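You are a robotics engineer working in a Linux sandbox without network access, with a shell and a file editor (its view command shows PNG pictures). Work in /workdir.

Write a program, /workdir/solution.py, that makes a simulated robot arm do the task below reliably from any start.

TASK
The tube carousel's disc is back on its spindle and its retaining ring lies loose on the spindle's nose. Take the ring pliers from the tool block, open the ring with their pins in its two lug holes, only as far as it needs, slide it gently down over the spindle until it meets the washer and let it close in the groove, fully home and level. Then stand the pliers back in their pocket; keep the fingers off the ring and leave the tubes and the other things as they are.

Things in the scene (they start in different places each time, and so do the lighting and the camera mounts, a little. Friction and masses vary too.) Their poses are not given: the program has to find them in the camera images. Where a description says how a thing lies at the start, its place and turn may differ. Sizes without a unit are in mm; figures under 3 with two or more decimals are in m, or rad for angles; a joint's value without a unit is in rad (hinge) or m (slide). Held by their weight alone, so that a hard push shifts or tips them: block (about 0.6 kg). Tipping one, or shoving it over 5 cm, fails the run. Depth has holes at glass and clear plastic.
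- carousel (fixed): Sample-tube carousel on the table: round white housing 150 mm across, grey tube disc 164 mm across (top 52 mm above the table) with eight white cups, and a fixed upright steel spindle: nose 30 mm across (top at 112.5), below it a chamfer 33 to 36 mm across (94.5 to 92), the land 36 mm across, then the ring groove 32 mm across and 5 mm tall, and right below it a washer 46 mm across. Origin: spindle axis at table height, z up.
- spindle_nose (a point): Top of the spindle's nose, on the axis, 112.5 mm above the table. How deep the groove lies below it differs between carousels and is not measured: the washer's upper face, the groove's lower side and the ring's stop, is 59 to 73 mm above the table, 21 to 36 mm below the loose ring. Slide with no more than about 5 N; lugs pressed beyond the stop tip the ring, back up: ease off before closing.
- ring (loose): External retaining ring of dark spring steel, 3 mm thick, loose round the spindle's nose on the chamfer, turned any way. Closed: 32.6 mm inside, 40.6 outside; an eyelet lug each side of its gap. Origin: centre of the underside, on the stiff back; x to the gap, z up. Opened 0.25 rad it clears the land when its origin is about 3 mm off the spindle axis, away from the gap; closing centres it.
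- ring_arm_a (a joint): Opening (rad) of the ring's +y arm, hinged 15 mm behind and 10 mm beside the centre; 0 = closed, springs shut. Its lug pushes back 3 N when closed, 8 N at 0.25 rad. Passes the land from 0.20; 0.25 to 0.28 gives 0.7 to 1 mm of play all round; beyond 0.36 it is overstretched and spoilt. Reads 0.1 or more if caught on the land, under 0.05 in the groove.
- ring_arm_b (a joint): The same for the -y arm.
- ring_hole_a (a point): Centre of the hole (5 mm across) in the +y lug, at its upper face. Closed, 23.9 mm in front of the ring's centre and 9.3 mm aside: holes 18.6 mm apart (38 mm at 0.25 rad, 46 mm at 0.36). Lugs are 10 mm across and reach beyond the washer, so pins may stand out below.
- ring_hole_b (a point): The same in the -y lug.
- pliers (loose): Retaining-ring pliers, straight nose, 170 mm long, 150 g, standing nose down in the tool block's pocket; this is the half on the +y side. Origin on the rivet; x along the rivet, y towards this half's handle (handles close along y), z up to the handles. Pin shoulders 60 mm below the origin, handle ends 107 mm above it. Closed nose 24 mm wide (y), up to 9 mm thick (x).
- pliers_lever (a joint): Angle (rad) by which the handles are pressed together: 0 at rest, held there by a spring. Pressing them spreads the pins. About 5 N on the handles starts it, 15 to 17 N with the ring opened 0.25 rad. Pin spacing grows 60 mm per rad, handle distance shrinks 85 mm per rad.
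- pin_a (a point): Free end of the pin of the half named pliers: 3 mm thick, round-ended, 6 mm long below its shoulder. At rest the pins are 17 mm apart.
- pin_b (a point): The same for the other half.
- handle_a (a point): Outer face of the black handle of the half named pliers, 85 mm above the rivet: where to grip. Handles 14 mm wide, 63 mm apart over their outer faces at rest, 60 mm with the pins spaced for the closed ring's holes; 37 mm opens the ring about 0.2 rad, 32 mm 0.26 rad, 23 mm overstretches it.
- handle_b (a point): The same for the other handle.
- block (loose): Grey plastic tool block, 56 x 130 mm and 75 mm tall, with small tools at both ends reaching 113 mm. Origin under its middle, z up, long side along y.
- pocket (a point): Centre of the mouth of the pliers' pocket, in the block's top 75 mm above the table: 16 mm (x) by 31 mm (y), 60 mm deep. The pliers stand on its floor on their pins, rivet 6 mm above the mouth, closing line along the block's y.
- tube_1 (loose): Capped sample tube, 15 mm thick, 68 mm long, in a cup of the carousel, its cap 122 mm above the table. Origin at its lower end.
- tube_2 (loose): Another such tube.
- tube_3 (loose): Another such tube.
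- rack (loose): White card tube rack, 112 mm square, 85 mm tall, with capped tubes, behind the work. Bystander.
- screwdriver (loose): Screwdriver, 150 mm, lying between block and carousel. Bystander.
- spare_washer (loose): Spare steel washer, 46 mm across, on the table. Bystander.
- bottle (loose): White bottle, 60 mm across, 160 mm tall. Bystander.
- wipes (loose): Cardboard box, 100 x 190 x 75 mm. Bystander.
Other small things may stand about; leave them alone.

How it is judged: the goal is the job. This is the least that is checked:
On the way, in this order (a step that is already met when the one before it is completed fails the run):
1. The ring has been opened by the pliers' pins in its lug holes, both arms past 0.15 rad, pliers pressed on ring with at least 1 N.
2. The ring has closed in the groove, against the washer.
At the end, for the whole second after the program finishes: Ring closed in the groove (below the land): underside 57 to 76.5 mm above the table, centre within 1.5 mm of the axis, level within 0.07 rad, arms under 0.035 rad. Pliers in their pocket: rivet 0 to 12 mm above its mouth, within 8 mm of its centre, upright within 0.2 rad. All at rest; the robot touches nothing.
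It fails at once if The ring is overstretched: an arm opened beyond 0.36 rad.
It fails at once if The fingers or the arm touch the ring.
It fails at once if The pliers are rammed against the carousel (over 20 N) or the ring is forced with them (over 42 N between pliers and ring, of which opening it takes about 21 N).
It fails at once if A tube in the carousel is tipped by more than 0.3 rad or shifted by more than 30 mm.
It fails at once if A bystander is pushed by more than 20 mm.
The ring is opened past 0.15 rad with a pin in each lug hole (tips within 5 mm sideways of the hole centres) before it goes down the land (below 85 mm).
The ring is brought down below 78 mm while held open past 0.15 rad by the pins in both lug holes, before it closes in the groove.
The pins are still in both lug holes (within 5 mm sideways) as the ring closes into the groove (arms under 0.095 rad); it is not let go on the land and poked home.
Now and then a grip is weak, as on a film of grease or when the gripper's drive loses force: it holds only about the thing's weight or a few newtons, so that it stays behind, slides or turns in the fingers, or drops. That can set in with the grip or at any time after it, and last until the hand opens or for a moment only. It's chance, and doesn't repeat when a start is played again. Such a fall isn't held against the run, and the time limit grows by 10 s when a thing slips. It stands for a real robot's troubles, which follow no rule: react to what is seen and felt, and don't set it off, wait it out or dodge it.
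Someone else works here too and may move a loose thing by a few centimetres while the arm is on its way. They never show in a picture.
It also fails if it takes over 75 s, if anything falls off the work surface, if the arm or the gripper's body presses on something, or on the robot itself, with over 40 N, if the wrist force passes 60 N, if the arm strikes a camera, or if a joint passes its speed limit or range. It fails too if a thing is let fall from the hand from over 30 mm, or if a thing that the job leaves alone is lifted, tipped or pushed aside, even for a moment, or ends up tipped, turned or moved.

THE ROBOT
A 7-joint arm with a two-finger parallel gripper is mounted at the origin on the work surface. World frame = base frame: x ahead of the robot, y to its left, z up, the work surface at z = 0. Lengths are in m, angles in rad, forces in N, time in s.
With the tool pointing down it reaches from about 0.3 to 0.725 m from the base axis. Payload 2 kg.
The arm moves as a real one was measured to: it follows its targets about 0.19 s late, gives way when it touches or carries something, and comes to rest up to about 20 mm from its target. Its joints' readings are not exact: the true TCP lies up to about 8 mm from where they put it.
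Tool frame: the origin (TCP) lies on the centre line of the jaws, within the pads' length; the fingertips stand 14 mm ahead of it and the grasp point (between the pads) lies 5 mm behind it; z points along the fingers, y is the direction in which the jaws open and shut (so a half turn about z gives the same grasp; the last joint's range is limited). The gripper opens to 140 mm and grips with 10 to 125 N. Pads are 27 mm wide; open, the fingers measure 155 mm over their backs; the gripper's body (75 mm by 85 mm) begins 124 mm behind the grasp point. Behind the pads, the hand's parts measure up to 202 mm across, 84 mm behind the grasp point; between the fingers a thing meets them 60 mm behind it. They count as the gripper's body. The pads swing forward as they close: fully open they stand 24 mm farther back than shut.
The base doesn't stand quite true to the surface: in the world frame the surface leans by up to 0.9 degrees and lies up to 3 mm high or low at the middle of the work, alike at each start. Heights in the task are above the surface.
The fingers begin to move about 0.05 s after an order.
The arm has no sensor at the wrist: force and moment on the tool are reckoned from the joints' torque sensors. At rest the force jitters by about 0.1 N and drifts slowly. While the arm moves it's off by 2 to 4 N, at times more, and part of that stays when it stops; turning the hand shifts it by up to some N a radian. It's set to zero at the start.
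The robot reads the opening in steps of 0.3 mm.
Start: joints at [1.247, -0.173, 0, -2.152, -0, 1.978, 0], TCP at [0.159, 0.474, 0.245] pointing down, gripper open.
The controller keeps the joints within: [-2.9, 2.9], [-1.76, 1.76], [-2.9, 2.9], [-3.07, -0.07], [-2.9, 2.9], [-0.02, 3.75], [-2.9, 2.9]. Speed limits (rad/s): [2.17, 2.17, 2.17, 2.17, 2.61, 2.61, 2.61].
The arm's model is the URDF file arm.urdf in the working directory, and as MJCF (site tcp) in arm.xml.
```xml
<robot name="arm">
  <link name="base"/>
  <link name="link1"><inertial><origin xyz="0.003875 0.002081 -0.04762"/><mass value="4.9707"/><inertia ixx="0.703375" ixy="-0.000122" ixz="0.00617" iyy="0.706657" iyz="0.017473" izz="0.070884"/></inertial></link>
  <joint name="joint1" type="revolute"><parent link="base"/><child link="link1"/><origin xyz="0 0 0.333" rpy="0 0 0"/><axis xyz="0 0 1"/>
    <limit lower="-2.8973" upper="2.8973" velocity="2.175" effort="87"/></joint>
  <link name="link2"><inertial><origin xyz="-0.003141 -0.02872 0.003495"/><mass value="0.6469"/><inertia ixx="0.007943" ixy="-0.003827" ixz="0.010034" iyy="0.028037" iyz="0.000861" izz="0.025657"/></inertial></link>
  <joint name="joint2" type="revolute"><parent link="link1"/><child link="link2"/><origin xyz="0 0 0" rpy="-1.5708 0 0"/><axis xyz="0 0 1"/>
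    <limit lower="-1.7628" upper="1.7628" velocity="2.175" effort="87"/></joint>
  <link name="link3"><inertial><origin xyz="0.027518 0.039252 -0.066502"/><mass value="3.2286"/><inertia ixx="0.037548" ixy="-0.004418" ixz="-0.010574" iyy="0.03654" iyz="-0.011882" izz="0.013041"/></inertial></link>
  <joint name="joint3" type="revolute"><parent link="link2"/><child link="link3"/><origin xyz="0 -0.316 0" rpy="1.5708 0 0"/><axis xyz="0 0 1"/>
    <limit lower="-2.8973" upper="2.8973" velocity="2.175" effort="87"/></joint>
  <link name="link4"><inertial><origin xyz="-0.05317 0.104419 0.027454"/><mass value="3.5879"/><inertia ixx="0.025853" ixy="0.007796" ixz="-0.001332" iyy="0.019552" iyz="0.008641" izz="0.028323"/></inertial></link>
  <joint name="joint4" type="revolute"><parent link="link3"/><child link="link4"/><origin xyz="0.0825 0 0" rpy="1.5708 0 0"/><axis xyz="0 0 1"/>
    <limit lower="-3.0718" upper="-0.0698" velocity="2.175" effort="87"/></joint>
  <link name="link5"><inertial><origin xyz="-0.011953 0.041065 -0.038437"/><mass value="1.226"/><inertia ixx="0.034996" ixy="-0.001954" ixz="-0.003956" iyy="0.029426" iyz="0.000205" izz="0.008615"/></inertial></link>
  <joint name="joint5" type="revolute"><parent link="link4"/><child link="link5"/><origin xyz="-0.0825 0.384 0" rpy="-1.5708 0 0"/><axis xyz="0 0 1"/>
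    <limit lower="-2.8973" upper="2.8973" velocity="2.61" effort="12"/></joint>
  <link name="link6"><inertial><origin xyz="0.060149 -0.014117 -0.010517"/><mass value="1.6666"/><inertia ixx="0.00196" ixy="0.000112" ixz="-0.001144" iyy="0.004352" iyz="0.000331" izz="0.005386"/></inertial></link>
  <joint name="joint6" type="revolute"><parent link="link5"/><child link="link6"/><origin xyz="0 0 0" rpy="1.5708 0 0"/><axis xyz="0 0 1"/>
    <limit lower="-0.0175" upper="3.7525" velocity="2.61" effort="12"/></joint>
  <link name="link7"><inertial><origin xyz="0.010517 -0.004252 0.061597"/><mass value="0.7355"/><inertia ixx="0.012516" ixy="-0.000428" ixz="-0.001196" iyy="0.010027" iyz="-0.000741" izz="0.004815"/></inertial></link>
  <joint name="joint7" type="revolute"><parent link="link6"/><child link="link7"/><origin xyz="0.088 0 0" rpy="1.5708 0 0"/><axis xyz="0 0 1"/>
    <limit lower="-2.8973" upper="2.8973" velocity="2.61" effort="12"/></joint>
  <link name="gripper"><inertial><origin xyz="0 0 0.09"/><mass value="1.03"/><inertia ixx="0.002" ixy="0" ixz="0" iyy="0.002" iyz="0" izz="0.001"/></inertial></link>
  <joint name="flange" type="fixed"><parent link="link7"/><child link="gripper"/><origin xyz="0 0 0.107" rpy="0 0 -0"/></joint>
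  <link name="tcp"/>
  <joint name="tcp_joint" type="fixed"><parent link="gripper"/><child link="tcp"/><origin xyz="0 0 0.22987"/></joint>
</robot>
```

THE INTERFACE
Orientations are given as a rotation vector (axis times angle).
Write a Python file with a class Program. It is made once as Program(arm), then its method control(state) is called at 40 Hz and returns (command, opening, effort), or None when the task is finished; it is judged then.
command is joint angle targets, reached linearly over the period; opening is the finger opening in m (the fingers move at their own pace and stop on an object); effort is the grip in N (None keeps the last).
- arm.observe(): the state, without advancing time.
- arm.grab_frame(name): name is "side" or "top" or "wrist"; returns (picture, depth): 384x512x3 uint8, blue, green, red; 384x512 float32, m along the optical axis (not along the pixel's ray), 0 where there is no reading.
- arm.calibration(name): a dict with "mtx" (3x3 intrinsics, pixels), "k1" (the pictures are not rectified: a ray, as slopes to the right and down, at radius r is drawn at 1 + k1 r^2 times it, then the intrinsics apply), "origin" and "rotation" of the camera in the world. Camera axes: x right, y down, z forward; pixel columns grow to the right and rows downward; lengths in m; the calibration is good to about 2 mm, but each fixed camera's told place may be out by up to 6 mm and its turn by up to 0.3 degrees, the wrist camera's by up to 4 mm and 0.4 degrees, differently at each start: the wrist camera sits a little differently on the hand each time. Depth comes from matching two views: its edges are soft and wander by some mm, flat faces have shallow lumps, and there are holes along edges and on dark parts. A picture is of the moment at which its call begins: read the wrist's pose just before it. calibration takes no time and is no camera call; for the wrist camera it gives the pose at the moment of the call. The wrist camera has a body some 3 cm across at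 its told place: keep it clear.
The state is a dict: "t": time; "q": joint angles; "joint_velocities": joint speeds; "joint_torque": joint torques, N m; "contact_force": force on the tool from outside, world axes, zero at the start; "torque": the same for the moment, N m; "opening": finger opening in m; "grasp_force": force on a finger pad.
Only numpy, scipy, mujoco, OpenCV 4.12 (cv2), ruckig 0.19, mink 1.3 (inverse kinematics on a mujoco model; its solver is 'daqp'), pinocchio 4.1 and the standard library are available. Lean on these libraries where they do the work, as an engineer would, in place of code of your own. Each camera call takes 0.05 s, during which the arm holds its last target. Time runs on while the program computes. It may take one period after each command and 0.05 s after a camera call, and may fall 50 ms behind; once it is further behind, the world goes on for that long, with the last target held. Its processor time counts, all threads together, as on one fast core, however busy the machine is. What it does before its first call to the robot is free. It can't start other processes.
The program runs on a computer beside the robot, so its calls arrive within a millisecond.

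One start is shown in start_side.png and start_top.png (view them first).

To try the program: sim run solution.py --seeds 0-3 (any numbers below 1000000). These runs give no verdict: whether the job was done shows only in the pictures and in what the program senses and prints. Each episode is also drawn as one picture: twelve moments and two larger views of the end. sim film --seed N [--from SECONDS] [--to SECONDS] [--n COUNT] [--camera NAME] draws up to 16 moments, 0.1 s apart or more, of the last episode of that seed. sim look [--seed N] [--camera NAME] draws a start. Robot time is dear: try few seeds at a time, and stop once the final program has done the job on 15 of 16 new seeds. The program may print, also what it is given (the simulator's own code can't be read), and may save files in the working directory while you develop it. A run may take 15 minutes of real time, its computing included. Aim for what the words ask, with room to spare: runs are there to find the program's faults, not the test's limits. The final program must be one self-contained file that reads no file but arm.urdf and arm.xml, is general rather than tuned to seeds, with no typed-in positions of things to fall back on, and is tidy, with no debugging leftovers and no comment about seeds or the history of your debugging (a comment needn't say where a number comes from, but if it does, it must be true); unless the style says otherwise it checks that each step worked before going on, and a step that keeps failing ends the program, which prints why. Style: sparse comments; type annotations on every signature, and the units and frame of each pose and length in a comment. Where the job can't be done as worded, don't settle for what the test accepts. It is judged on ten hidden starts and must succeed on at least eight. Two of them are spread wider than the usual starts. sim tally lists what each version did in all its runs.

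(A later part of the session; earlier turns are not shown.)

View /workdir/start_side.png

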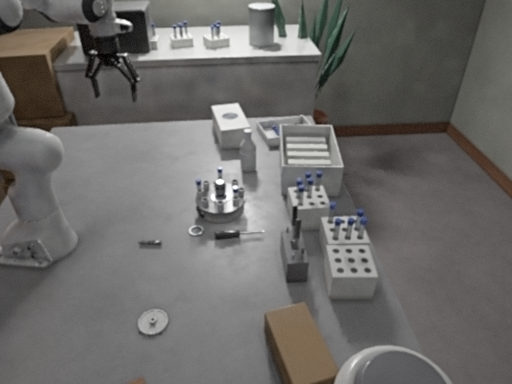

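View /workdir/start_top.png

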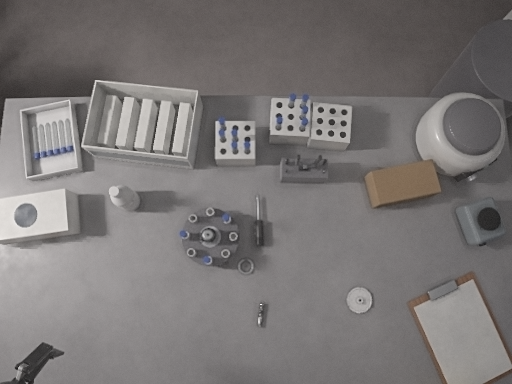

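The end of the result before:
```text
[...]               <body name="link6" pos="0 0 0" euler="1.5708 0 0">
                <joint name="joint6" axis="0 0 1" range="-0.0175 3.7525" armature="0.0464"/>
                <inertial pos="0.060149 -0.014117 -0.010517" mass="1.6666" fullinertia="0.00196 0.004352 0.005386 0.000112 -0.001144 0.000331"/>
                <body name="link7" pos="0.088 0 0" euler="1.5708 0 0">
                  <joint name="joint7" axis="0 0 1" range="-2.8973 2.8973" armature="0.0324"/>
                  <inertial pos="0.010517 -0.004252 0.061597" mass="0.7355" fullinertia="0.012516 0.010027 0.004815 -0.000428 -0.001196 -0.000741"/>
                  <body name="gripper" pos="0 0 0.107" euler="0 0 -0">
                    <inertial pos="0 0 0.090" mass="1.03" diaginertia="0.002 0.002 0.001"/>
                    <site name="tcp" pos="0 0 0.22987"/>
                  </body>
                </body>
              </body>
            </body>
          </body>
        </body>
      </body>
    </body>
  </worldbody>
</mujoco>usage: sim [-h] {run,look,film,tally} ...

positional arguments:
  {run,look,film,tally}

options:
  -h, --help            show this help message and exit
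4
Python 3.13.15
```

```bash
cd /workdir; sim run --help; sim look --help; sim film --help; sim tally; ls pics
```

```text
usage: sim run [-h] [--seeds SEEDS] [--film] program

positional arguments:
  program

options:
  -h, --help     show this help message and exit
  --seeds SEEDS
  --film
usage: sim look [-h] [--seed SEED] [--camera CAMERA]

options:
  -h, --help       show this help message and exit
  --seed SEED
  --camera CAMERA
usage: sim film [-h] [--seed SEED] [--from START] [--to STOP] [--n N]
                [--camera CAMERA]

options:
  -h, --help       show this help message and exit
  --seed SEED
  --from START
  --to STOP
  --n N
  --camera CAMERA
no runs yet
```

```bash
cd /workdir; for s in 0 1 2 3 4 5; do sim look --seed $s --camera top; done; sim look --seed 0 --camera wrist; sim look --seed 0; ls pics
```

```text
picture: /workdir/pics/look_1.png
picture: /workdir/pics/look_2.png
picture: /workdir/pics/look_3.png
picture: /workdir/pics/look_4.png
picture: /workdir/pics/look_5.png
picture: /workdir/pics/look_6.png
picture: /workdir/pics/look_7.png
picture: /workdir/pics/look_8.png
look_1.png
look_2.png
look_3.png
look_4.png
look_5.png
look_6.png
look_7.png
look_8.png
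```

```bash
cd /workdir; mkdir -p dev; python -c "
import cv2,numpy as np
im=[cv2.imread(f'pics/look_{i}.png') for i in range(1,9)]
print([i.shape for i in im])
im=[cv2.resize(i,(512,384)) for i in im]+[im[0][:384,:512]*0]
cv2.imwrite('dev/m.png',np.vstack([np.hstack(im[i:i+3]) for i in (0,3,6)]))"
```

View /workdir/dev/m.png

```text
[(384, 512, 3), (384, 512, 3), (384, 512, 3), (384, 512, 3), (384, 512, 3), (384, 512, 3), (384, 512, 3), (384, 512, 3)]
```

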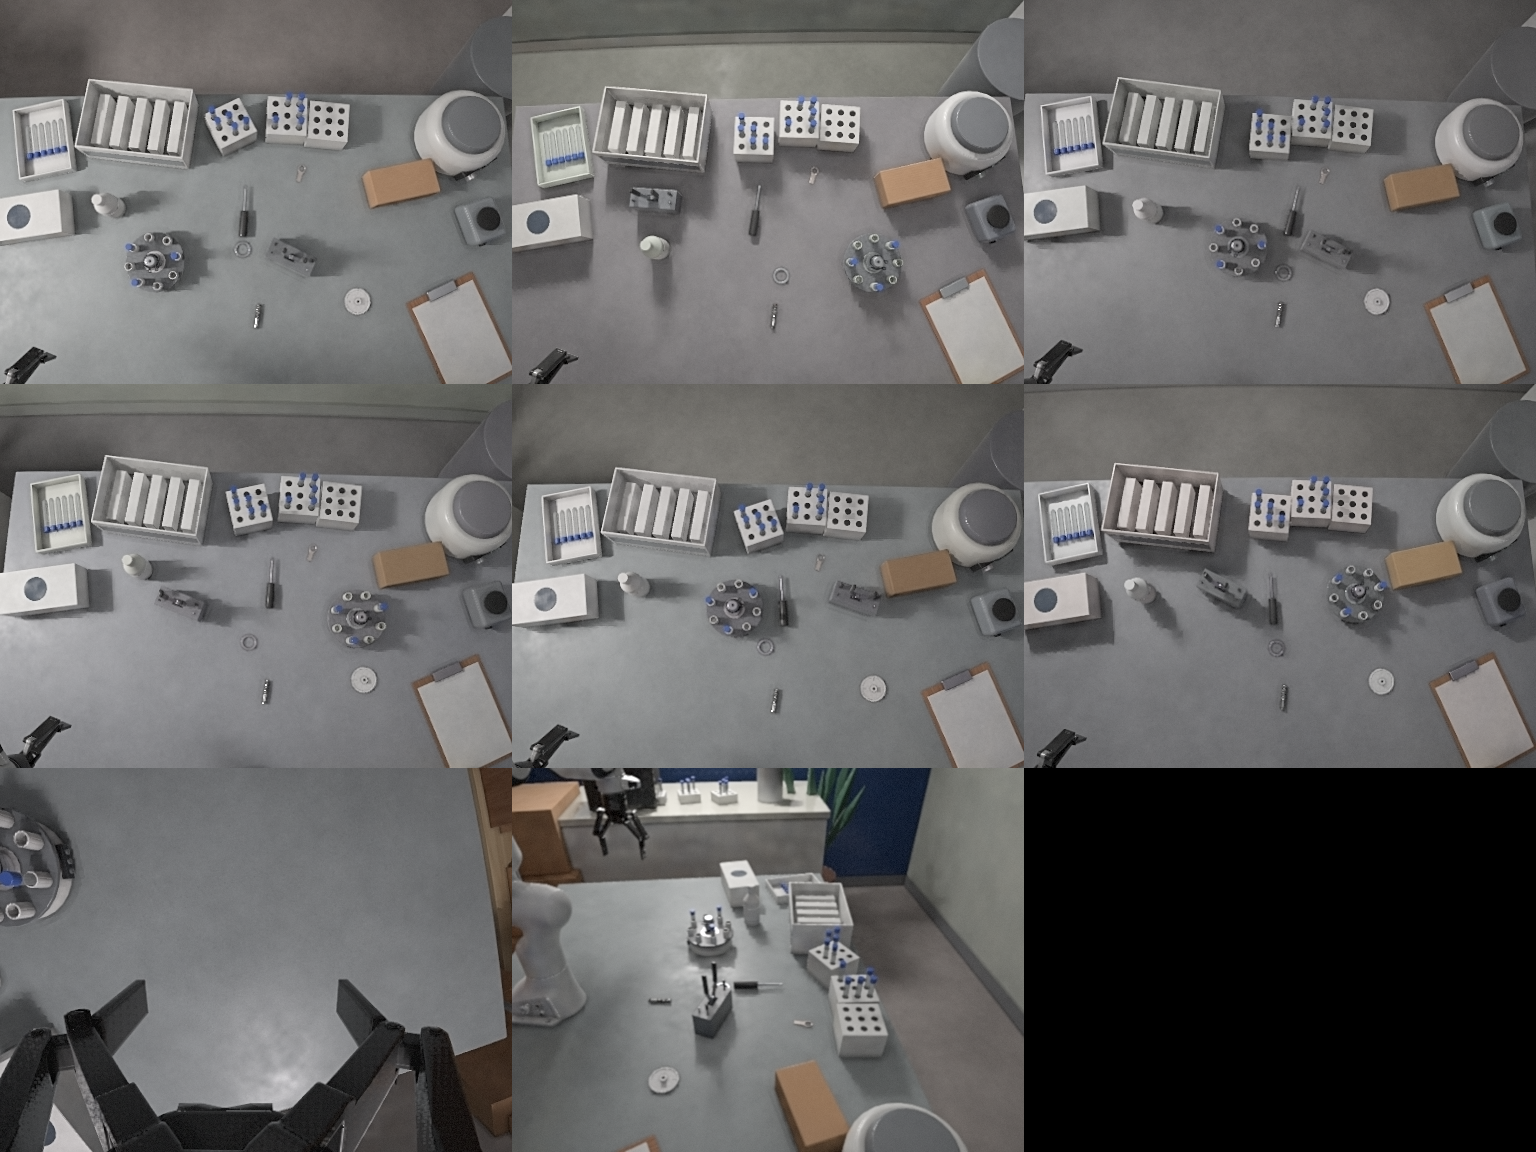

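```bash
cd /workdir; cat > dev/p0.py <<'E'
import numpy as np, pickle, time, os
class Program:
    def __init__(s, arm):
        s.arm=arm
    def control(s, st):
        d={'st':st}
        for n in ('top','side','wrist'):
            d[n]=(s.arm.calibration(n),)+tuple(s.arm.grab_frame(n))
        print(st, {n:d[n][0] for n in ('top','side','wrist')})
        pickle.dump(d,open(f'dev/start_{time.time():.3f}.pkl','wb'))
        return None
E
time sim run dev/p0.py --seeds 0-1; ls dev pics
```

```text
seed 0: ran (1.45 s)
  peaks (forces smoothed over 0.04 s; joint_speed as a share of its limit): {'wrist_N': 0.03, 'joint_speed': 0.0}
  printed:
    {'t': 0.0, 'q': array([ 1.24698569e+00, -1.72759023e-01,  2.72141590e-05, -2.15383005e+00,
           -2.22465514e-07,  1.97845202e+00,  2.71734056e-05]), 'joint_velocities': array([-0.00069625, -0.00032297, -0.00045325, -0.00027201,  0.00016566,
            0.00075093,  0.00015705]), 'joint_torque': array([-8.45598598e-03, -2.59775730e+01, -1.84389944e-01,  2.41934879e+01,
            6.51270906e-01,  2.62627461e+00,  2.67492756e-03]), 'contact_force': array([0., 0., 0.]), 'torque': array([-0.00292986, -0.00189514, -0.00440697]), 'grasp_force': 0.0, 'opening': 0.14006} {'top': {'mtx': array([[433.69466679,   0.        , 253.99013499],
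           [  0.        , 433.69466679, 197.13830863],
           [  0.        ,   0.        ,   1.        ]]), 'k1': -0.09533900715095174, 'origin': array([ 0.41010982, -0.01422216,  1.24144794]), 'rotation': array([-2.11852405,  2.13511559, -0.18277722])}, 'side': {'mtx': array([[397.508802  ,   0.        , 255.86142856],
           [  0.        , 397.508802  , 193.46697836],
           [  0.        ,   0.        ,   1.        ]]), 'k1': -0.0562609752079082, 'origin': array([ 0.50824774, -0.90516215,  0.8089312 ]), 'rotation': array([-2.22214555,  0.11641408, -0.06894269])}, 'wrist': {'mtx': array([[289.17718517,   0.        , 256.1693419 ],
           [  0.        , 289.17718517, 185.14454207],
           [  0.        ,   0.        ,   1.        ]]), 'k1': -0.0646593015223969, 'origin': array([0.12365415, 0.40529702, 0.45414471]), 'rotation': array([0.49688141, 3.0441347 , 0.35386108])}}
seed 1: ran (1.45 s)
  peaks (forces smoothed over 0.04 s; joint_speed as a share of its limit): {'wrist_N': 0.03, 'joint_speed': 0.0}
  printed:
    {'t': 0.0, 'q': array([ 1.24700302e+00, -1.72743144e-01,  3.05032253e-06, -2.15384730e+00,
            4.67215759e-06,  1.97849785e+00, -7.07438520e-06]), 'joint_velocities': array([-5.93108459e-04, -6.10308885e-05,  8.92419818e-04,  3.38169017e-04,
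            2.54197337e-04,  2.15545916e-04,  3.59117672e-04]), 'joint_torque': array([-7.56343705e-03, -2.59709316e+01, -1.81197176e-01,  2.42013937e+01,
            6.57186991e-01,  2.62882538e+00,  2.57094092e-03]), 'contact_force': array([0., 0., 0.]), 'torque': array([ 0.00434885, -0.00994996,  0.0029438 ]), 'grasp_force': 0.0, 'opening': 0.14006} {'top': {'mtx': array([[433.69466679,   0.        , 253.99013499],
           [  0.        , 433.69466679, 197.13830863],
           [  0.        ,   0.        ,   1.        ]]), 'k1': -0.09533900715095174, 'origin': array([ 0.39255828, -0.00380601,  1.26254735]), 'rotation': array([-2.09768129,  2.14208299, -0.18586269])}, 'side': {'mtx': array([[397.508802  ,   0.        , 255.86142856],
           [  0.        , 397.508802  , 193.46697836],
           [  0.        ,   0.        ,   1.        ]]), 'k1': -0.0562609752079082, 'origin': array([ 0.50778319, -0.89094061,  0.8234545 ]), 'rotation': array([-2.23210188,  0.15706079, -0.04745504])}, 'wrist': {'mtx': array([[289.17718517,   0.        , 256.1693419 ],
           [  0.        , 289.17718517, 185.14454207],
           [  0.        ,   0.        ,   1.        ]]), 'k1': -0.0646593015223969, 'origin': array([0.1236533 , 0.40529742, 0.45414498]), 'rotation': array([0.49688141, 3.0441347 , 0.35386108])}}
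2 run
dev:
m.png
p0.py
start_1799213824.879.pkl
start_1799213824.902.pkl

pics:
look_1.png
look_2.png
look_3.png
look_4.png
look_5.png
look_6.png
look_7.png
look_8.png

real	0m4.146s
user	0m0.024s
sys	0m0.000s
```

```bash
cd /workdir; cat > dev/common.py <<'E'
import numpy as np, pickle, glob, cv2, mujoco
from scipy.spatial.transform import Rotation as Rot
np.set_printoptions(precision=4,suppress=True,linewidth=160)
m=mujoco.MjModel.from_xml_path('arm.xml'); d=mujoco.MjData(m)
def fk(q):
    d.qpos[:]=q; mujoco.mj_kinematics(m,d); return d.site_xpos[0].copy(), d.site_xmat[0].reshape(3,3).copy()
def cloud(c,dep):
    v,u=np.mgrid[:384,:512]; K=c['mtx']
    x=(u-K[0,2])/K[0,0]; y=(v-K[1,2])/K[1,1]; a,b=x.copy(),y.copy()
    for _ in range(8):
        f=1+c['k1']*(a*a+b*b); a,b=x/f,y/f
    P=np.stack([a*dep,b*dep,dep],-1)
    return P@Rot.from_rotvec(c['rotation']).as_matrix().T+c['origin']
E
cat > dev/a.py <<'E'
from common import *
D=pickle.load(open(sorted(glob.glob('dev/start*pkl'))[0],'rb'))
p,R=fk(D['st']['q']); c=D['wrist'][0]
print(p,R); print(R.T@(c['origin']-p)); print(R.T@Rot.from_rotvec(c['rotation']).as_matrix())
o=[]
for n in('top','side','wrist'):
    c,im,dep=D[n]; P=cloud(c,dep)
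    h=cv2.applyColorMap(np.clip((P[...,2]+.02)/.22*255,0,255).astype(np.uint8),cv2.COLORMAP_TURBO); h[dep==0]=0
    o.append(np.vstack([im,h]))
cv2.imwrite('dev/m.png',np.hstack(o))
E
python dev/a.py
```

View /workdir/dev/m.png

```text
[0.1588 0.4732 0.2439] [[ 0.3182  0.948  -0.0008]
 [ 0.948  -0.3182 -0.0025]
 [-0.0026 -0.     -1.    ]]
[-0.0761 -0.0117 -0.2101]
[[-0.0002  0.9727  0.2319]
 [-1.     -0.0002 -0.0003]
 [-0.0002 -0.2319  0.9727]]
```

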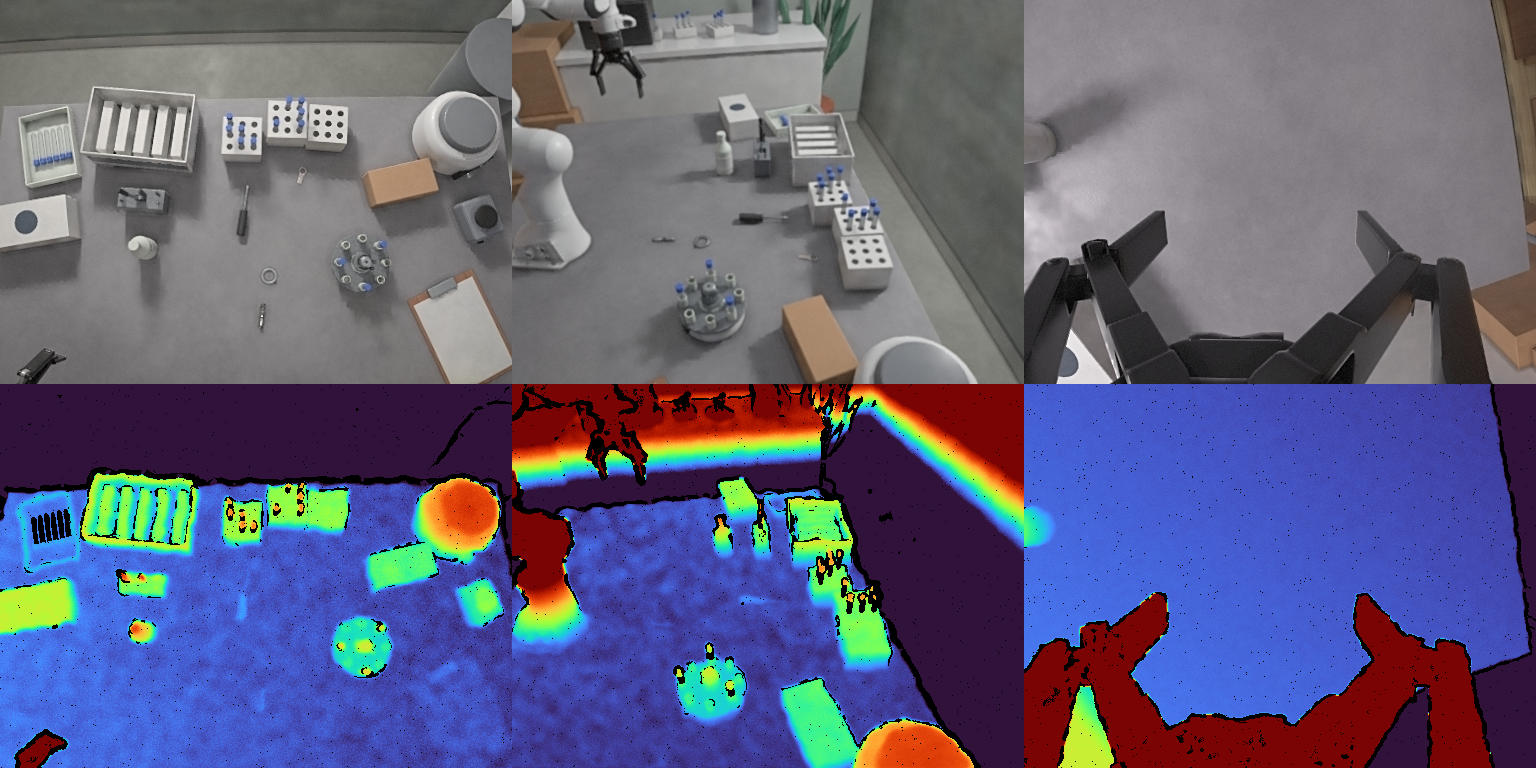

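```bash
cd /workdir; cat > dev/base.py <<'E'
import numpy as np, pickle, time, cv2, mujoco, mink, ruckig
from scipy.spatial.transform import Rotation as Rot
np.set_printoptions(precision=4,suppress=True,linewidth=160)
DT=.025
def cloud(c,dep):
    v,u=np.mgrid[:384,:512]; K=c['mtx']
    x=(u-K[0,2])/K[0,0]; y=(v-K[1,2])/K[1,1]; a,b=x.copy(),y.copy()
    for _ in range(4):
        f=1+c['k1']*(a*a+b*b); a,b=x/f,y/f
    P=np.stack([a*dep,b*dep,dep],-1)
    return (P@Rot.from_rotvec(c['rotation']).as_matrix().T+c['origin'])[dep>0]
def coarse(c,dep):
    P=cloud(c,dep); P=P[(P[:,0]>.25)&(P[:,0]<.85)&(abs(P[:,1])<.55)]
    A=np.c_[P[:,:2],np.ones(len(P))]; w=np.array([0,0,0.])
    for th in(.025,.012,.006):
        k=abs(P[:,2]-A@w)<th; w=np.linalg.lstsq(A[k],P[k,2],rcond=None)[0]
    h=P[:,2]-A@w; g=.004
    H=np.full((150,275),-1,np.float32); np.maximum.at(H,(((P[:,0]-.25)/g).astype(int),((P[:,1]+.55)/g).astype(int)),h)
    low=((H<.025)).astype(np.float32)
    X,Y=np.mgrid[-28:29,-28:29]*g; r=np.hypot(X,Y)
    f=lambda I,M:cv2.filter2D(I.astype(np.float32),-1,(M/M.sum()).astype(np.float32),borderType=cv2.BORDER_CONSTANT)
    S=f((H>.04)&(H<.09),(r<.076)&(r>.025))+f(low,(r>.088)&(r<.105))+.5*f(H>.085,r<.015)
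    i=np.unravel_index(S.argmax(),S.shape); car=np.array([.25+(i[0]+.5)*g,-.55+(i[1]+.5)*g]); sc=S.max()
    best=(0,)
    for a in np.arange(-90,90,5)*np.pi/180:
        x=abs(X*np.cos(a)+Y*np.sin(a)); y=abs(-X*np.sin(a)+Y*np.cos(a))
        S=f(H>.055,(x<.024)&(y<.061))+f(low,((x>.034)|(y>.071))&(x<.05)&(y<.087))
        if S.max()>best[0]:
            i=np.unravel_index(S.argmax(),S.shape); best=(S.max(),np.array([.25+(i[0]+.5)*g,-.55+(i[1]+.5)*g]),a)
    print(w,sc,car,best)
    return w,car,best[1],best[2]
def down(yaw): return Rot.from_euler('z',yaw).as_matrix()@np.diag([1.,-1,-1])
class Base:
    def __init__(s,arm):
        s.arm=arm; s.m=mujoco.MjModel.from_xml_path('arm.xml'); s.d=mujoco.MjData(s.m)
        s.cfg=mink.Configuration(s.m); s.task=mink.FrameTask('tcp','site',1.,1.); s.post=mink.PostureTask(s.m,np.array([0,0,.03,0,0,0,0]));s.post.set_target(np.zeros(7))
        s.log=[]; s.frames=[]; s.g=s.run(); s.open=.14; s.eff=40; s.tag=''
    def fk(s,q):
        s.d.qpos[:]=q; mujoco.mj_kinematics(s.m,s.d); return s.d.site_xpos[0].copy(), s.d.site_xmat[0].reshape(3,3).copy()
    def ik(s,p,R,q0,n=3):
        s.cfg.update(q0); s.task.set_target(mink.SE3.from_rotation_and_translation(mink.SO3.from_matrix(R),p))
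        for _ in range(n):
            s.cfg.integrate_inplace(mink.solve_ik(s.cfg,[s.task,s.post],1.,'daqp',1e-6),1.)
        return s.cfg.q.copy()
    def control(s,st):
        s.st=st
        try: q=next(s.g)
        except StopIteration:
            pickle.dump((s.log,s.frames),open(f'dev/{s.name}.pkl','wb')); return None
        s.log.append(dict(st,cmd=q.copy(),ref=s.q.copy(),tag=s.tag,op=s.open)); return q,s.open,s.eff
    def snap(s,n='wrist'):
        st=s.arm.observe(); c=s.arm.calibration(n); im,dep=s.arm.grab_frame(n); s.frames.append((n,s.tag,st,c,im,dep)); return c,im,dep
    def servo(s,q):
        s.q=q; return q
    def move(s,p,yaw,T):
        p0,R0=s.fk(s.q); y0=s.yaw
        n=int(T/DT)
        for i in range(1,n+1):
            u=i/n; u=u**3*(10-15*u+6*u*u)
            yield s.servo(s.ik(p0+(p-p0)*u,down(y0+(yaw-y0)*u),s.q))
        s.yaw=yaw
    def wait(s,T):
        for i in range(int(T/DT)): yield s.servo(s.q)
E
cat > dev/p1.py <<'E'
exec(open('dev/base.py').read())
class Program(Base):
    name='r1'
    def run(s):
        s.q=s.st['q'].copy(); s.yaw=1.247
        c,im,dep=s.snap('top'); w,car,blk,a=coarse(c,dep)
        yield from s.move(np.r_[car,.26],0,2); yield from s.wait(.7); s.snap()
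        yield from s.move(np.r_[car+[.05,0],.16],0,1); yield from s.wait(.7); s.snap()
        yield from s.move(np.r_[car+[0,.05],.16],1.5,2); yield from s.wait(.7); s.snap()
        yield from s.move(np.r_[car,.30],1,1)
        yield from s.move(np.r_[blk,.30],a,2); yield from s.wait(.7); s.snap()
        yield from s.move(np.r_[blk,.22],a,1); yield from s.wait(.7); s.snap()
        yield from s.move(np.r_[blk,.30],a,1)
        s.tag='id'
        for o in (.1,.06,.03,0):
            s.open=o; yield from s.wait(.7); s.snap()
        q0=s.q.copy(); rng=np.random.default_rng(0)
        for i in range(240):
            t=i*DT; yield s.servo(q0+np.array([.03,.03,.03,.03,.06,.06,.12])*np.sin(t*np.array([1.1,1.4,1.9,2.3,1.6,2.0,1.3]))*min(1,t))
        q0=s.q.copy()
        for i in range(12):
            s.q=q0+rng.uniform(-1,1,7)*np.array([.01,.01,.01,.01,.02,.02,.04])*1.5; yield from s.wait(.4)
E
sim run dev/p1.py --seeds 0; python -c "
import pickle,cv2,numpy as np
L,F=pickle.load(open('dev/r1.pkl','rb'))
im=[f[4] for f in F[1:10]]
cv2.imwrite('dev/m.png',np.vstack([np.hstack(im[i:i+3]) for i in (0,3,6)]))"
```

View /workdir/dev/m.png

```text
seed 0: ran (28.92 s, 0.24 s of it while the program computed)
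  peaks (forces smoothed over 0.04 s; joint_speed as a share of its limit): {'wrist_N': 1.78, 'joint_speed': 0.48}
  printed:
    [0.0025 0.0085 0.0036] 2.3621817 [0.448 0.264] (np.float32(1.9222982), array([ 0.456, -0.104]), np.float64(-0.4363323129985824))
seed 0 drawn, picture: /workdir/pics/film_3_0.png
1 run
```

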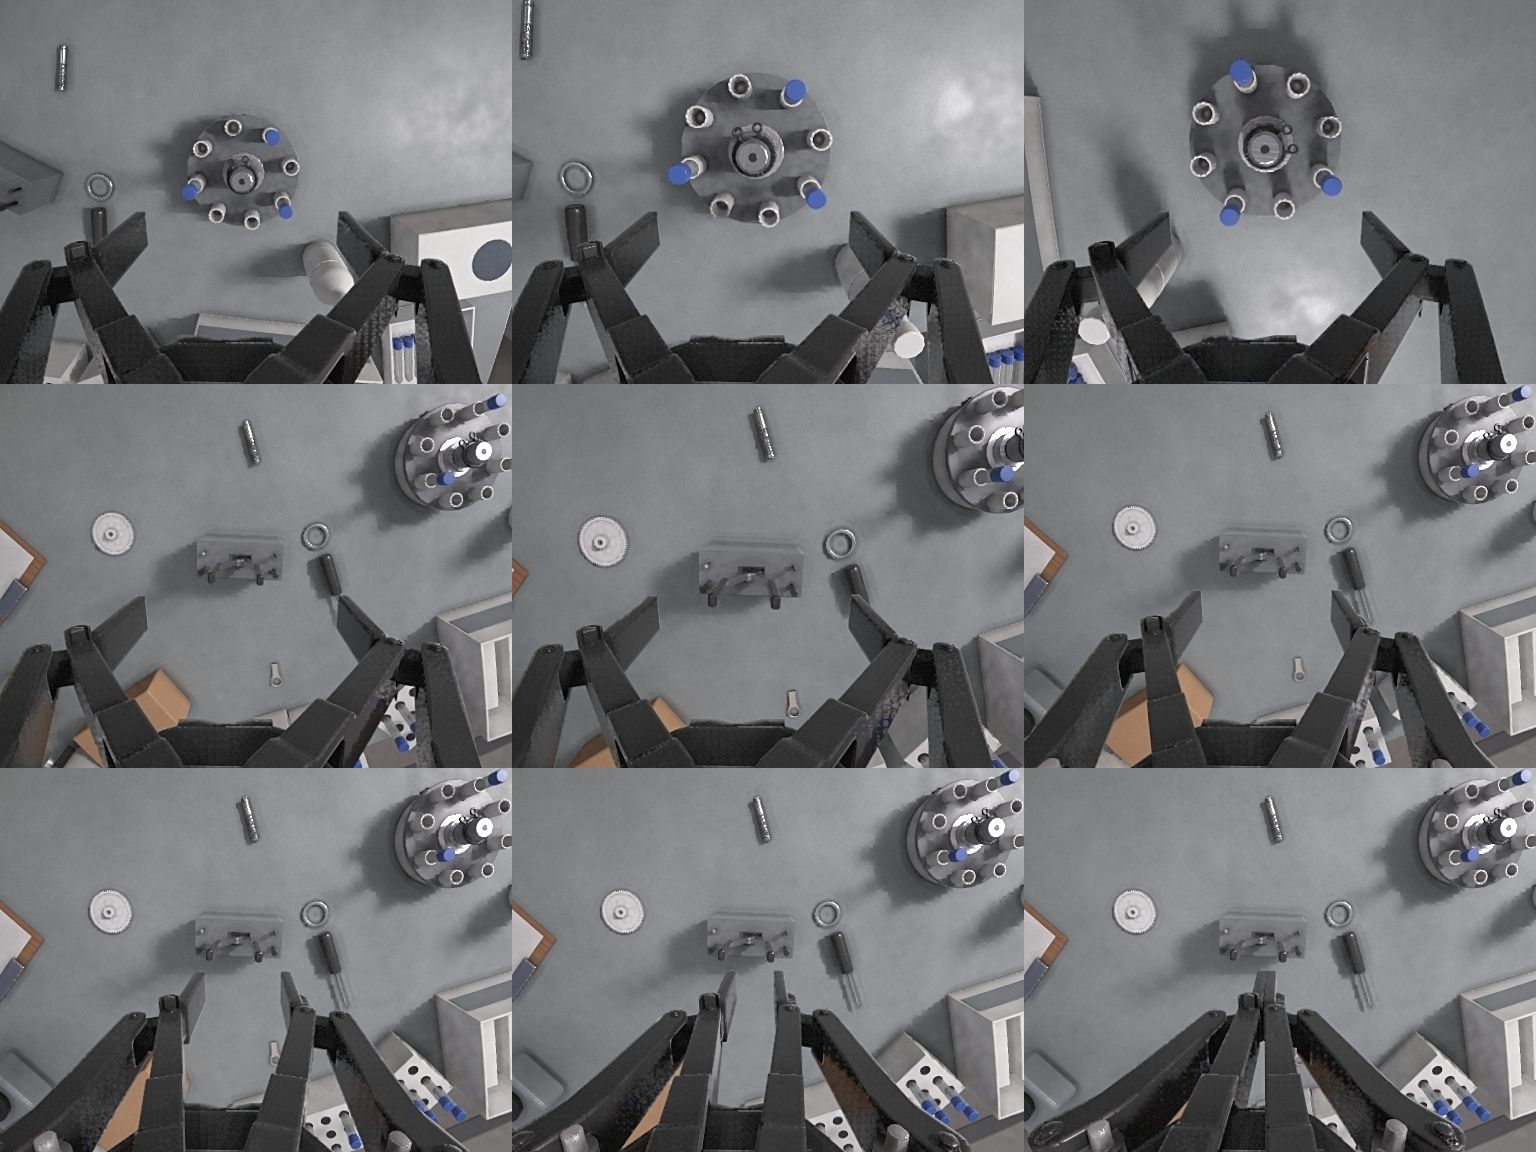

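```bash
cd /workdir; cat > dev/a.py <<'E'
from common import *
L,F=pickle.load(open('dev/r1.pkl','rb'))
o=[]
for k,(u,v,r) in {1:(243,175,32),2:(243,152,40),3:(243,148,40),5:(240,190,64)}.items():
    n,tag,st,c,im,dep=F[k]; P=cloud(c,dep)
    h=cv2.applyColorMap(np.clip((P[...,2]-.04)/(.09 if k<4 else .16)*255,0,255).astype(np.uint8),cv2.COLORMAP_TURBO); h[dep==0]=0
    z=lambda I:cv2.resize(I[v-r:v+r,u-r:u+r],(450,450),interpolation=cv2.INTER_CUBIC)
    o.append(np.vstack([z(cv2.convertScaleAbs(im,alpha=1.4)),z(h)]))
cv2.imwrite('dev/m.png',np.hstack(o))
t=np.array([l['t'] for l in L]); q=np.array([l['q'] for l in L]); c=np.array([l['cmd'] for l in L]); v=np.array([l['joint_velocities'] for l in L]); tau=np.array([l['joint_torque'] for l in L])
print([round(l['opening'],4) for l in L if l['tag']=='id'][:60])
try:
    import matplotlib; print('mpl')
except Exception as e: print(e)
G=[]
for qq in q:
    d.qpos[:]=qq; d.qvel[:]=0; mujoco.mj_forward(m,d); G.append(d.qfrc_bias.copy())
G=np.array(G)
k=np.array([i for i,l in enumerate(L) if l['tag']=='id'])[120:]
E=c[k-1]-q[k]
for j in range(7):
    A=np.c_[E,v[k],np.ones(len(k))]; y=(tau-G)[k,j]
    w=np.linalg.lstsq(A,y,rcond=None)[0]; print(j,w.round(2),(A@w-y).std(),y.std())
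for j in range(7):
    kk=k[:220]; kk=kk[abs(v[kk,j])>.005]
    A=np.c_[v[kk,j],np.sign(v[kk,j]),np.ones(len(kk))]; y=(c[kk-1]-q[kk])[:,j]
    w=np.linalg.lstsq(A,y,rcond=None)[0]; print(j,w,(A@w-y).std())
E
python dev/a.py
```

View /workdir/dev/m.png

```text
[0.1401, 0.1401, 0.1401, 0.1359, 0.1302, 0.124, 0.1177, 0.1115, 0.1052, 0.101, 0.1001, 0.1001, 0.1001, 0.1001, 0.1001, 0.1001, 0.1001, 0.1001, 0.1001, 0.1001, 0.1001, 0.1001, 0.1001, 0.1001, 0.1001, 0.1001, 0.1001, 0.1001, 0.1001, 0.1001, 0.096, 0.09, 0.084, 0.0778, 0.0715, 0.0653, 0.0611, 0.0602, 0.0599, 0.0599, 0.0599, 0.0599, 0.0599, 0.0599, 0.0599, 0.0599, 0.0599, 0.0599, 0.0599, 0.0599, 0.0599, 0.0599, 0.0599, 0.0599, 0.0599, 0.0599, 0.0599, 0.056, 0.0501, 0.0438]
No module named 'matplotlib'
0 [ 93.87 -12.29  28.11   2.71  12.34   8.83   2.07  -5.53   1.47   5.32  -3.42  -1.02  -1.89  -1.91   2.18] 0.5175834475432499 0.9587347483133525
1 [ 10.31 121.2   21.89 -61.16   7.63 -11.34  -8.32   0.97 -11.07 -13.93   6.54  -1.79   0.77   0.64  -0.59] 0.4216457750988317 0.9541683738632509
2 [ 55.09 -10.93  69.88   0.05  14.03   6.5    3.58  -0.     3.21   0.41  -2.47  -1.46  -1.74  -2.35   2.  ] 0.5133217370418063 0.8955152150977497
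3 [  4.94 -65.36 -12.78  84.14   2.04  15.3    4.4    1.63   1.02  12.07  -9.86   0.14   1.05   0.56  -0.53] 0.45595003233343834 0.9843563361995233
4 [ 17.9  -11.86   1.99  16.98  32.77   7.61  -1.94  -2.73   1.87   4.21  -5.98  -2.08  -3.18   0.78   1.01] 0.28903400860192763 0.6512697016197816
5 [ 6.27 -8.1   7.33 17.45  0.15 32.41 -4.62  3.32  1.17  0.75 -2.25  1.09 -2.51  1.28 -0.9 ] 0.22389290047378513 0.6520170678871828
6 [10.13  0.5  13.15 -2.08 -1.86 -1.03  8.51 -2.68  0.67 -2.4   0.31  0.2   0.01  0.12 -0.26] 0.15319048540044902 0.3108632335170401
0 [-0.0079  0.0137 -0.0034] 0.006692176401023438
1 [ 0.1279  0.009  -0.0063] 0.006810537266936621
2 [0.1058 0.0116 0.0006] 0.005937366881652595
3 [0.0943 0.0107 0.0067] 0.008772482721198547
4 [0.1655 0.0148 0.0044] 0.0031253608061625874
5 [ 0.097   0.0232 -0.0052] 0.0037139259947368587
6 [ 0.1668  0.0161 -0.0024] 0.0031356496363735696
```

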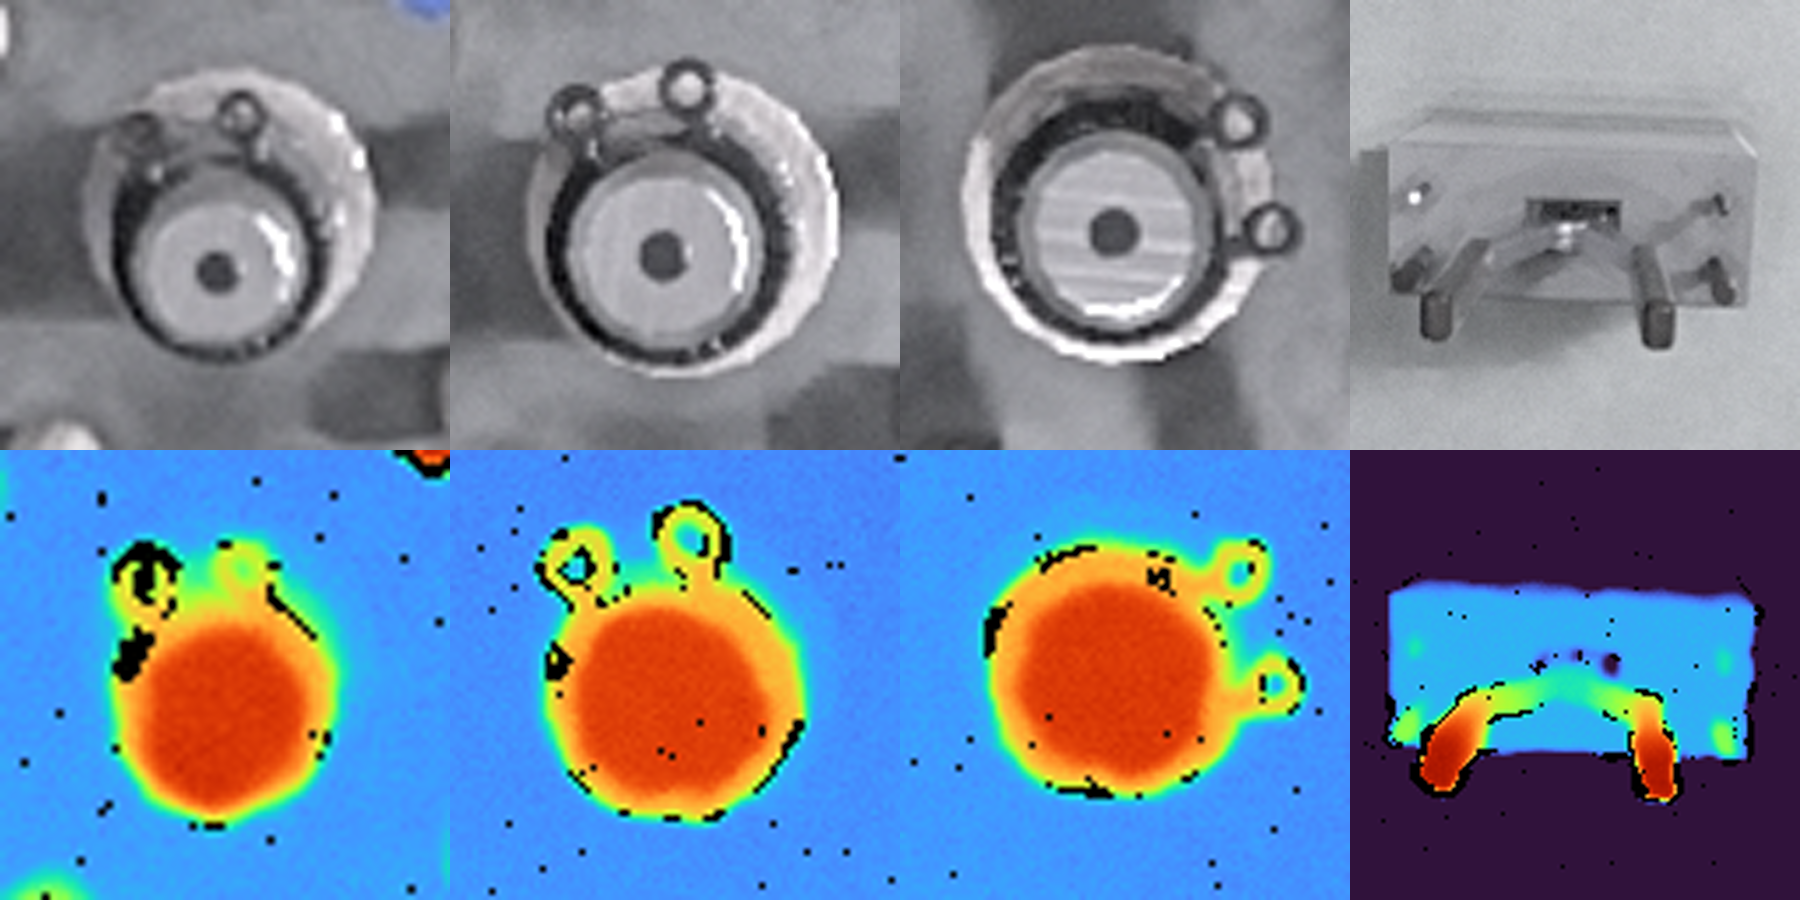

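```bash
cd /workdir; cat >> dev/common.py <<'E'
def plot(t,rows,fn='dev/m.png',W=1600,H=170):
    o=[]; col=[(200,0,0),(0,140,0),(0,0,220),(0,0,0),(200,0,200),(0,160,200),(150,150,0)]
    for name,Y in rows:
        Y=np.array(Y,float).reshape(len(t),-1); I=np.full((H,W,3),255,np.uint8); lo,hi=np.nanmin(Y),np.nanmax(Y)+1e-9
        X=(t-t[0])/(t[-1]-t[0])*(W-1); f=lambda y:(H-5-(y-lo)/(hi-lo)*(H-10))
        for s in range(int(t[0])+1,int(t[-1])+1):
            x=int((s-t[0])/(t[-1]-t[0])*(W-1)); cv2.line(I,(x,0),(x,H),(225,)*3); cv2.putText(I,str(s),(x,H-3),0,.35,(90,)*3)
        if lo<0<hi: cv2.line(I,(0,int(f(0))),(W,int(f(0))),(180,)*3)
        for j in range(Y.shape[1]): cv2.polylines(I,[np.c_[X,f(Y[:,j])].astype(np.int32)],False,col[j%7],1,cv2.LINE_AA)
        cv2.putText(I,f'{name} [{lo:.4g},{hi:.4g}]',(5,14),0,.5,(0,0,0)); I[-1]=0; o.append(I)
    cv2.imwrite(fn,np.vstack(o))
def jac(q):
    d.qpos[:]=q; mujoco.mj_forward(m,d); J=np.zeros((6,7)); mujoco.mj_jacSite(m,d,J[:3],J[3:],0); return J
E
cat > dev/a.py <<'E'
from common import *
from scipy.optimize import least_squares
L,F=pickle.load(open('dev/r1.pkl','rb'))
g=lambda k:np.array([l[k] for l in L])
t,q,c,v,tau,f=map(g,('t','q','cmd','joint_velocities','joint_torque','contact_force'))
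G=[];JJ=[];ID=[]
a=np.gradient(v,t,axis=0)
for qq,vv,aa in zip(q,v,a):
    d.qpos[:]=qq; d.qvel[:]=0; mujoco.mj_forward(m,d); G.append(d.qfrc_bias.copy())
    J=np.zeros((6,7)); mujoco.mj_jac(m,d,J[:3],J[3:],d.body('gripper').xpos,m.body('gripper').id); JJ.append(J)
    d.qvel[:]=vv; d.qacc[:]=aa; mujoco.mj_inverse(m,d); ID.append(d.qfrc_inverse-G[-1])
d.qvel[:]=0
G=np.array(G);J=np.array(JJ);ID=np.array(ID)
for delay in (0,.0125,.025,.05,.075):
    cd=np.array([np.interp(t-delay,t+.025,c[:,j]) for j in range(7)]).T; e=cd-q
    # stiffness fixed in scale by inertia only; Kq, Kx, Kr, Dq, Dx, Dr, fric
    rows=[];ys=[]
    for i in range(len(t)):
        Jp,Jr=J[i,:3],J[i,3:]
        A=np.c_[np.diag(e[i]),Jp.T@Jp@e[i],Jr.T@Jr@e[i],-np.diag(v[i]),-Jp.T@Jp@v[i],-Jr.T@Jr@v[i],-np.diag(np.sign(v[i])),np.eye(7)]
        k=abs(v[i])>.01; rows.append(A[k]); ys.append(ID[i][k])
    A=np.vstack(rows);y=np.concatenate(ys)
    y=y-400*A[:,7]; A=np.delete(A,7,1)
    w=np.linalg.lstsq(A,y,rcond=None)[0]; print(delay,(A@w-y).std(),'\nKq',w[:8],'\nD',w[8:17],'\nfr',w[17:24],w[24:])
pe=np.array([fk(a)[0]-fk(b)[0] for a,b in zip(q,c)])
plot(t,[('pe',pe),('f',f)]+[(f'j{j} e*50,tau-G,v',np.c_[(c-q)[:,j].clip(-.05,.05)*50,(tau-G)[:,j].clip(-3,3),v[:,j].clip(-.2,.2)*10]) for j in (0,1,3,5,6)])
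E
python dev/a.py
```

View /workdir/dev/m.png

```text
0 0.2779933804048182 
Kq [-15.1003 -14.7467  14.6293  -7.5645   6.1648  14.6541   1.454    0.9443] 
D [-3.6507 -3.8909  6.8421 -2.1998  0.6279  2.4983  0.2675 71.0632  0.1917] 
fr [0.2222 0.5092 0.192  0.3713 0.1688 0.3409 0.0307] [-0.0539  0.8967  0.0462 -0.7885  0.003  -0.0856  0.0001]
0.0125 0.2367295514380885 
Kq [-7.0339 -7.7893 19.3302 -2.1384  6.557  15.8706 -0.0333  3.0818] 
D [-1.791  -1.862   6.7649 -0.5856  0.4922  2.4821 -0.0134 64.854   0.5613] 
fr [0.3148 0.5723 0.2779 0.4346 0.2147 0.3973 0.0375] [-0.0579  0.9549  0.0519 -0.8236 -0.0097 -0.0903  0.0007]
0.025 0.1925506704518546 
Kq [ 3.2281  0.0881 24.7976  3.9011  6.939  17.5087 -1.2153  5.5732] 
D [ 0.2618  0.2769  6.6462  1.0829  0.3768  2.4934 -0.2131 58.3649  0.9447] 
fr [0.4308 0.6452 0.3793 0.5046 0.2639 0.4676 0.0526] [-0.0616  1.0226  0.0613 -0.8632 -0.0228 -0.0946  0.0016]
0.05 0.1035784785923078 
Kq [26.7503 17.4267 37.7308 16.5673 12.5883 22.0968 -0.027  11.0477] 
D [ 4.0912  4.4468  6.3746  4.1604  0.8966  2.5454 -0.0496 44.6322  1.6302] 
fr [0.6987 0.8119 0.616  0.6537 0.4289 0.6407 0.1379] [-0.068   1.1746  0.0909 -0.9478 -0.0668 -0.0983  0.0027]
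0.075 0.08978700474421261 
Kq [48.8236 36.9617 51.3559 27.4023 16.2938 27.7414  6.7047 15.1667] 
D [ 6.6352  8.2975  6.4039  6.4472  1.4813  2.4776  0.7203 30.5655  1.897 ] 
fr [0.9584 0.9979 0.8438 0.7824 0.5138 0.8158 0.2762] [-0.0832  1.3398  0.125  -1.0228 -0.0959 -0.0888  0.004 ]
```

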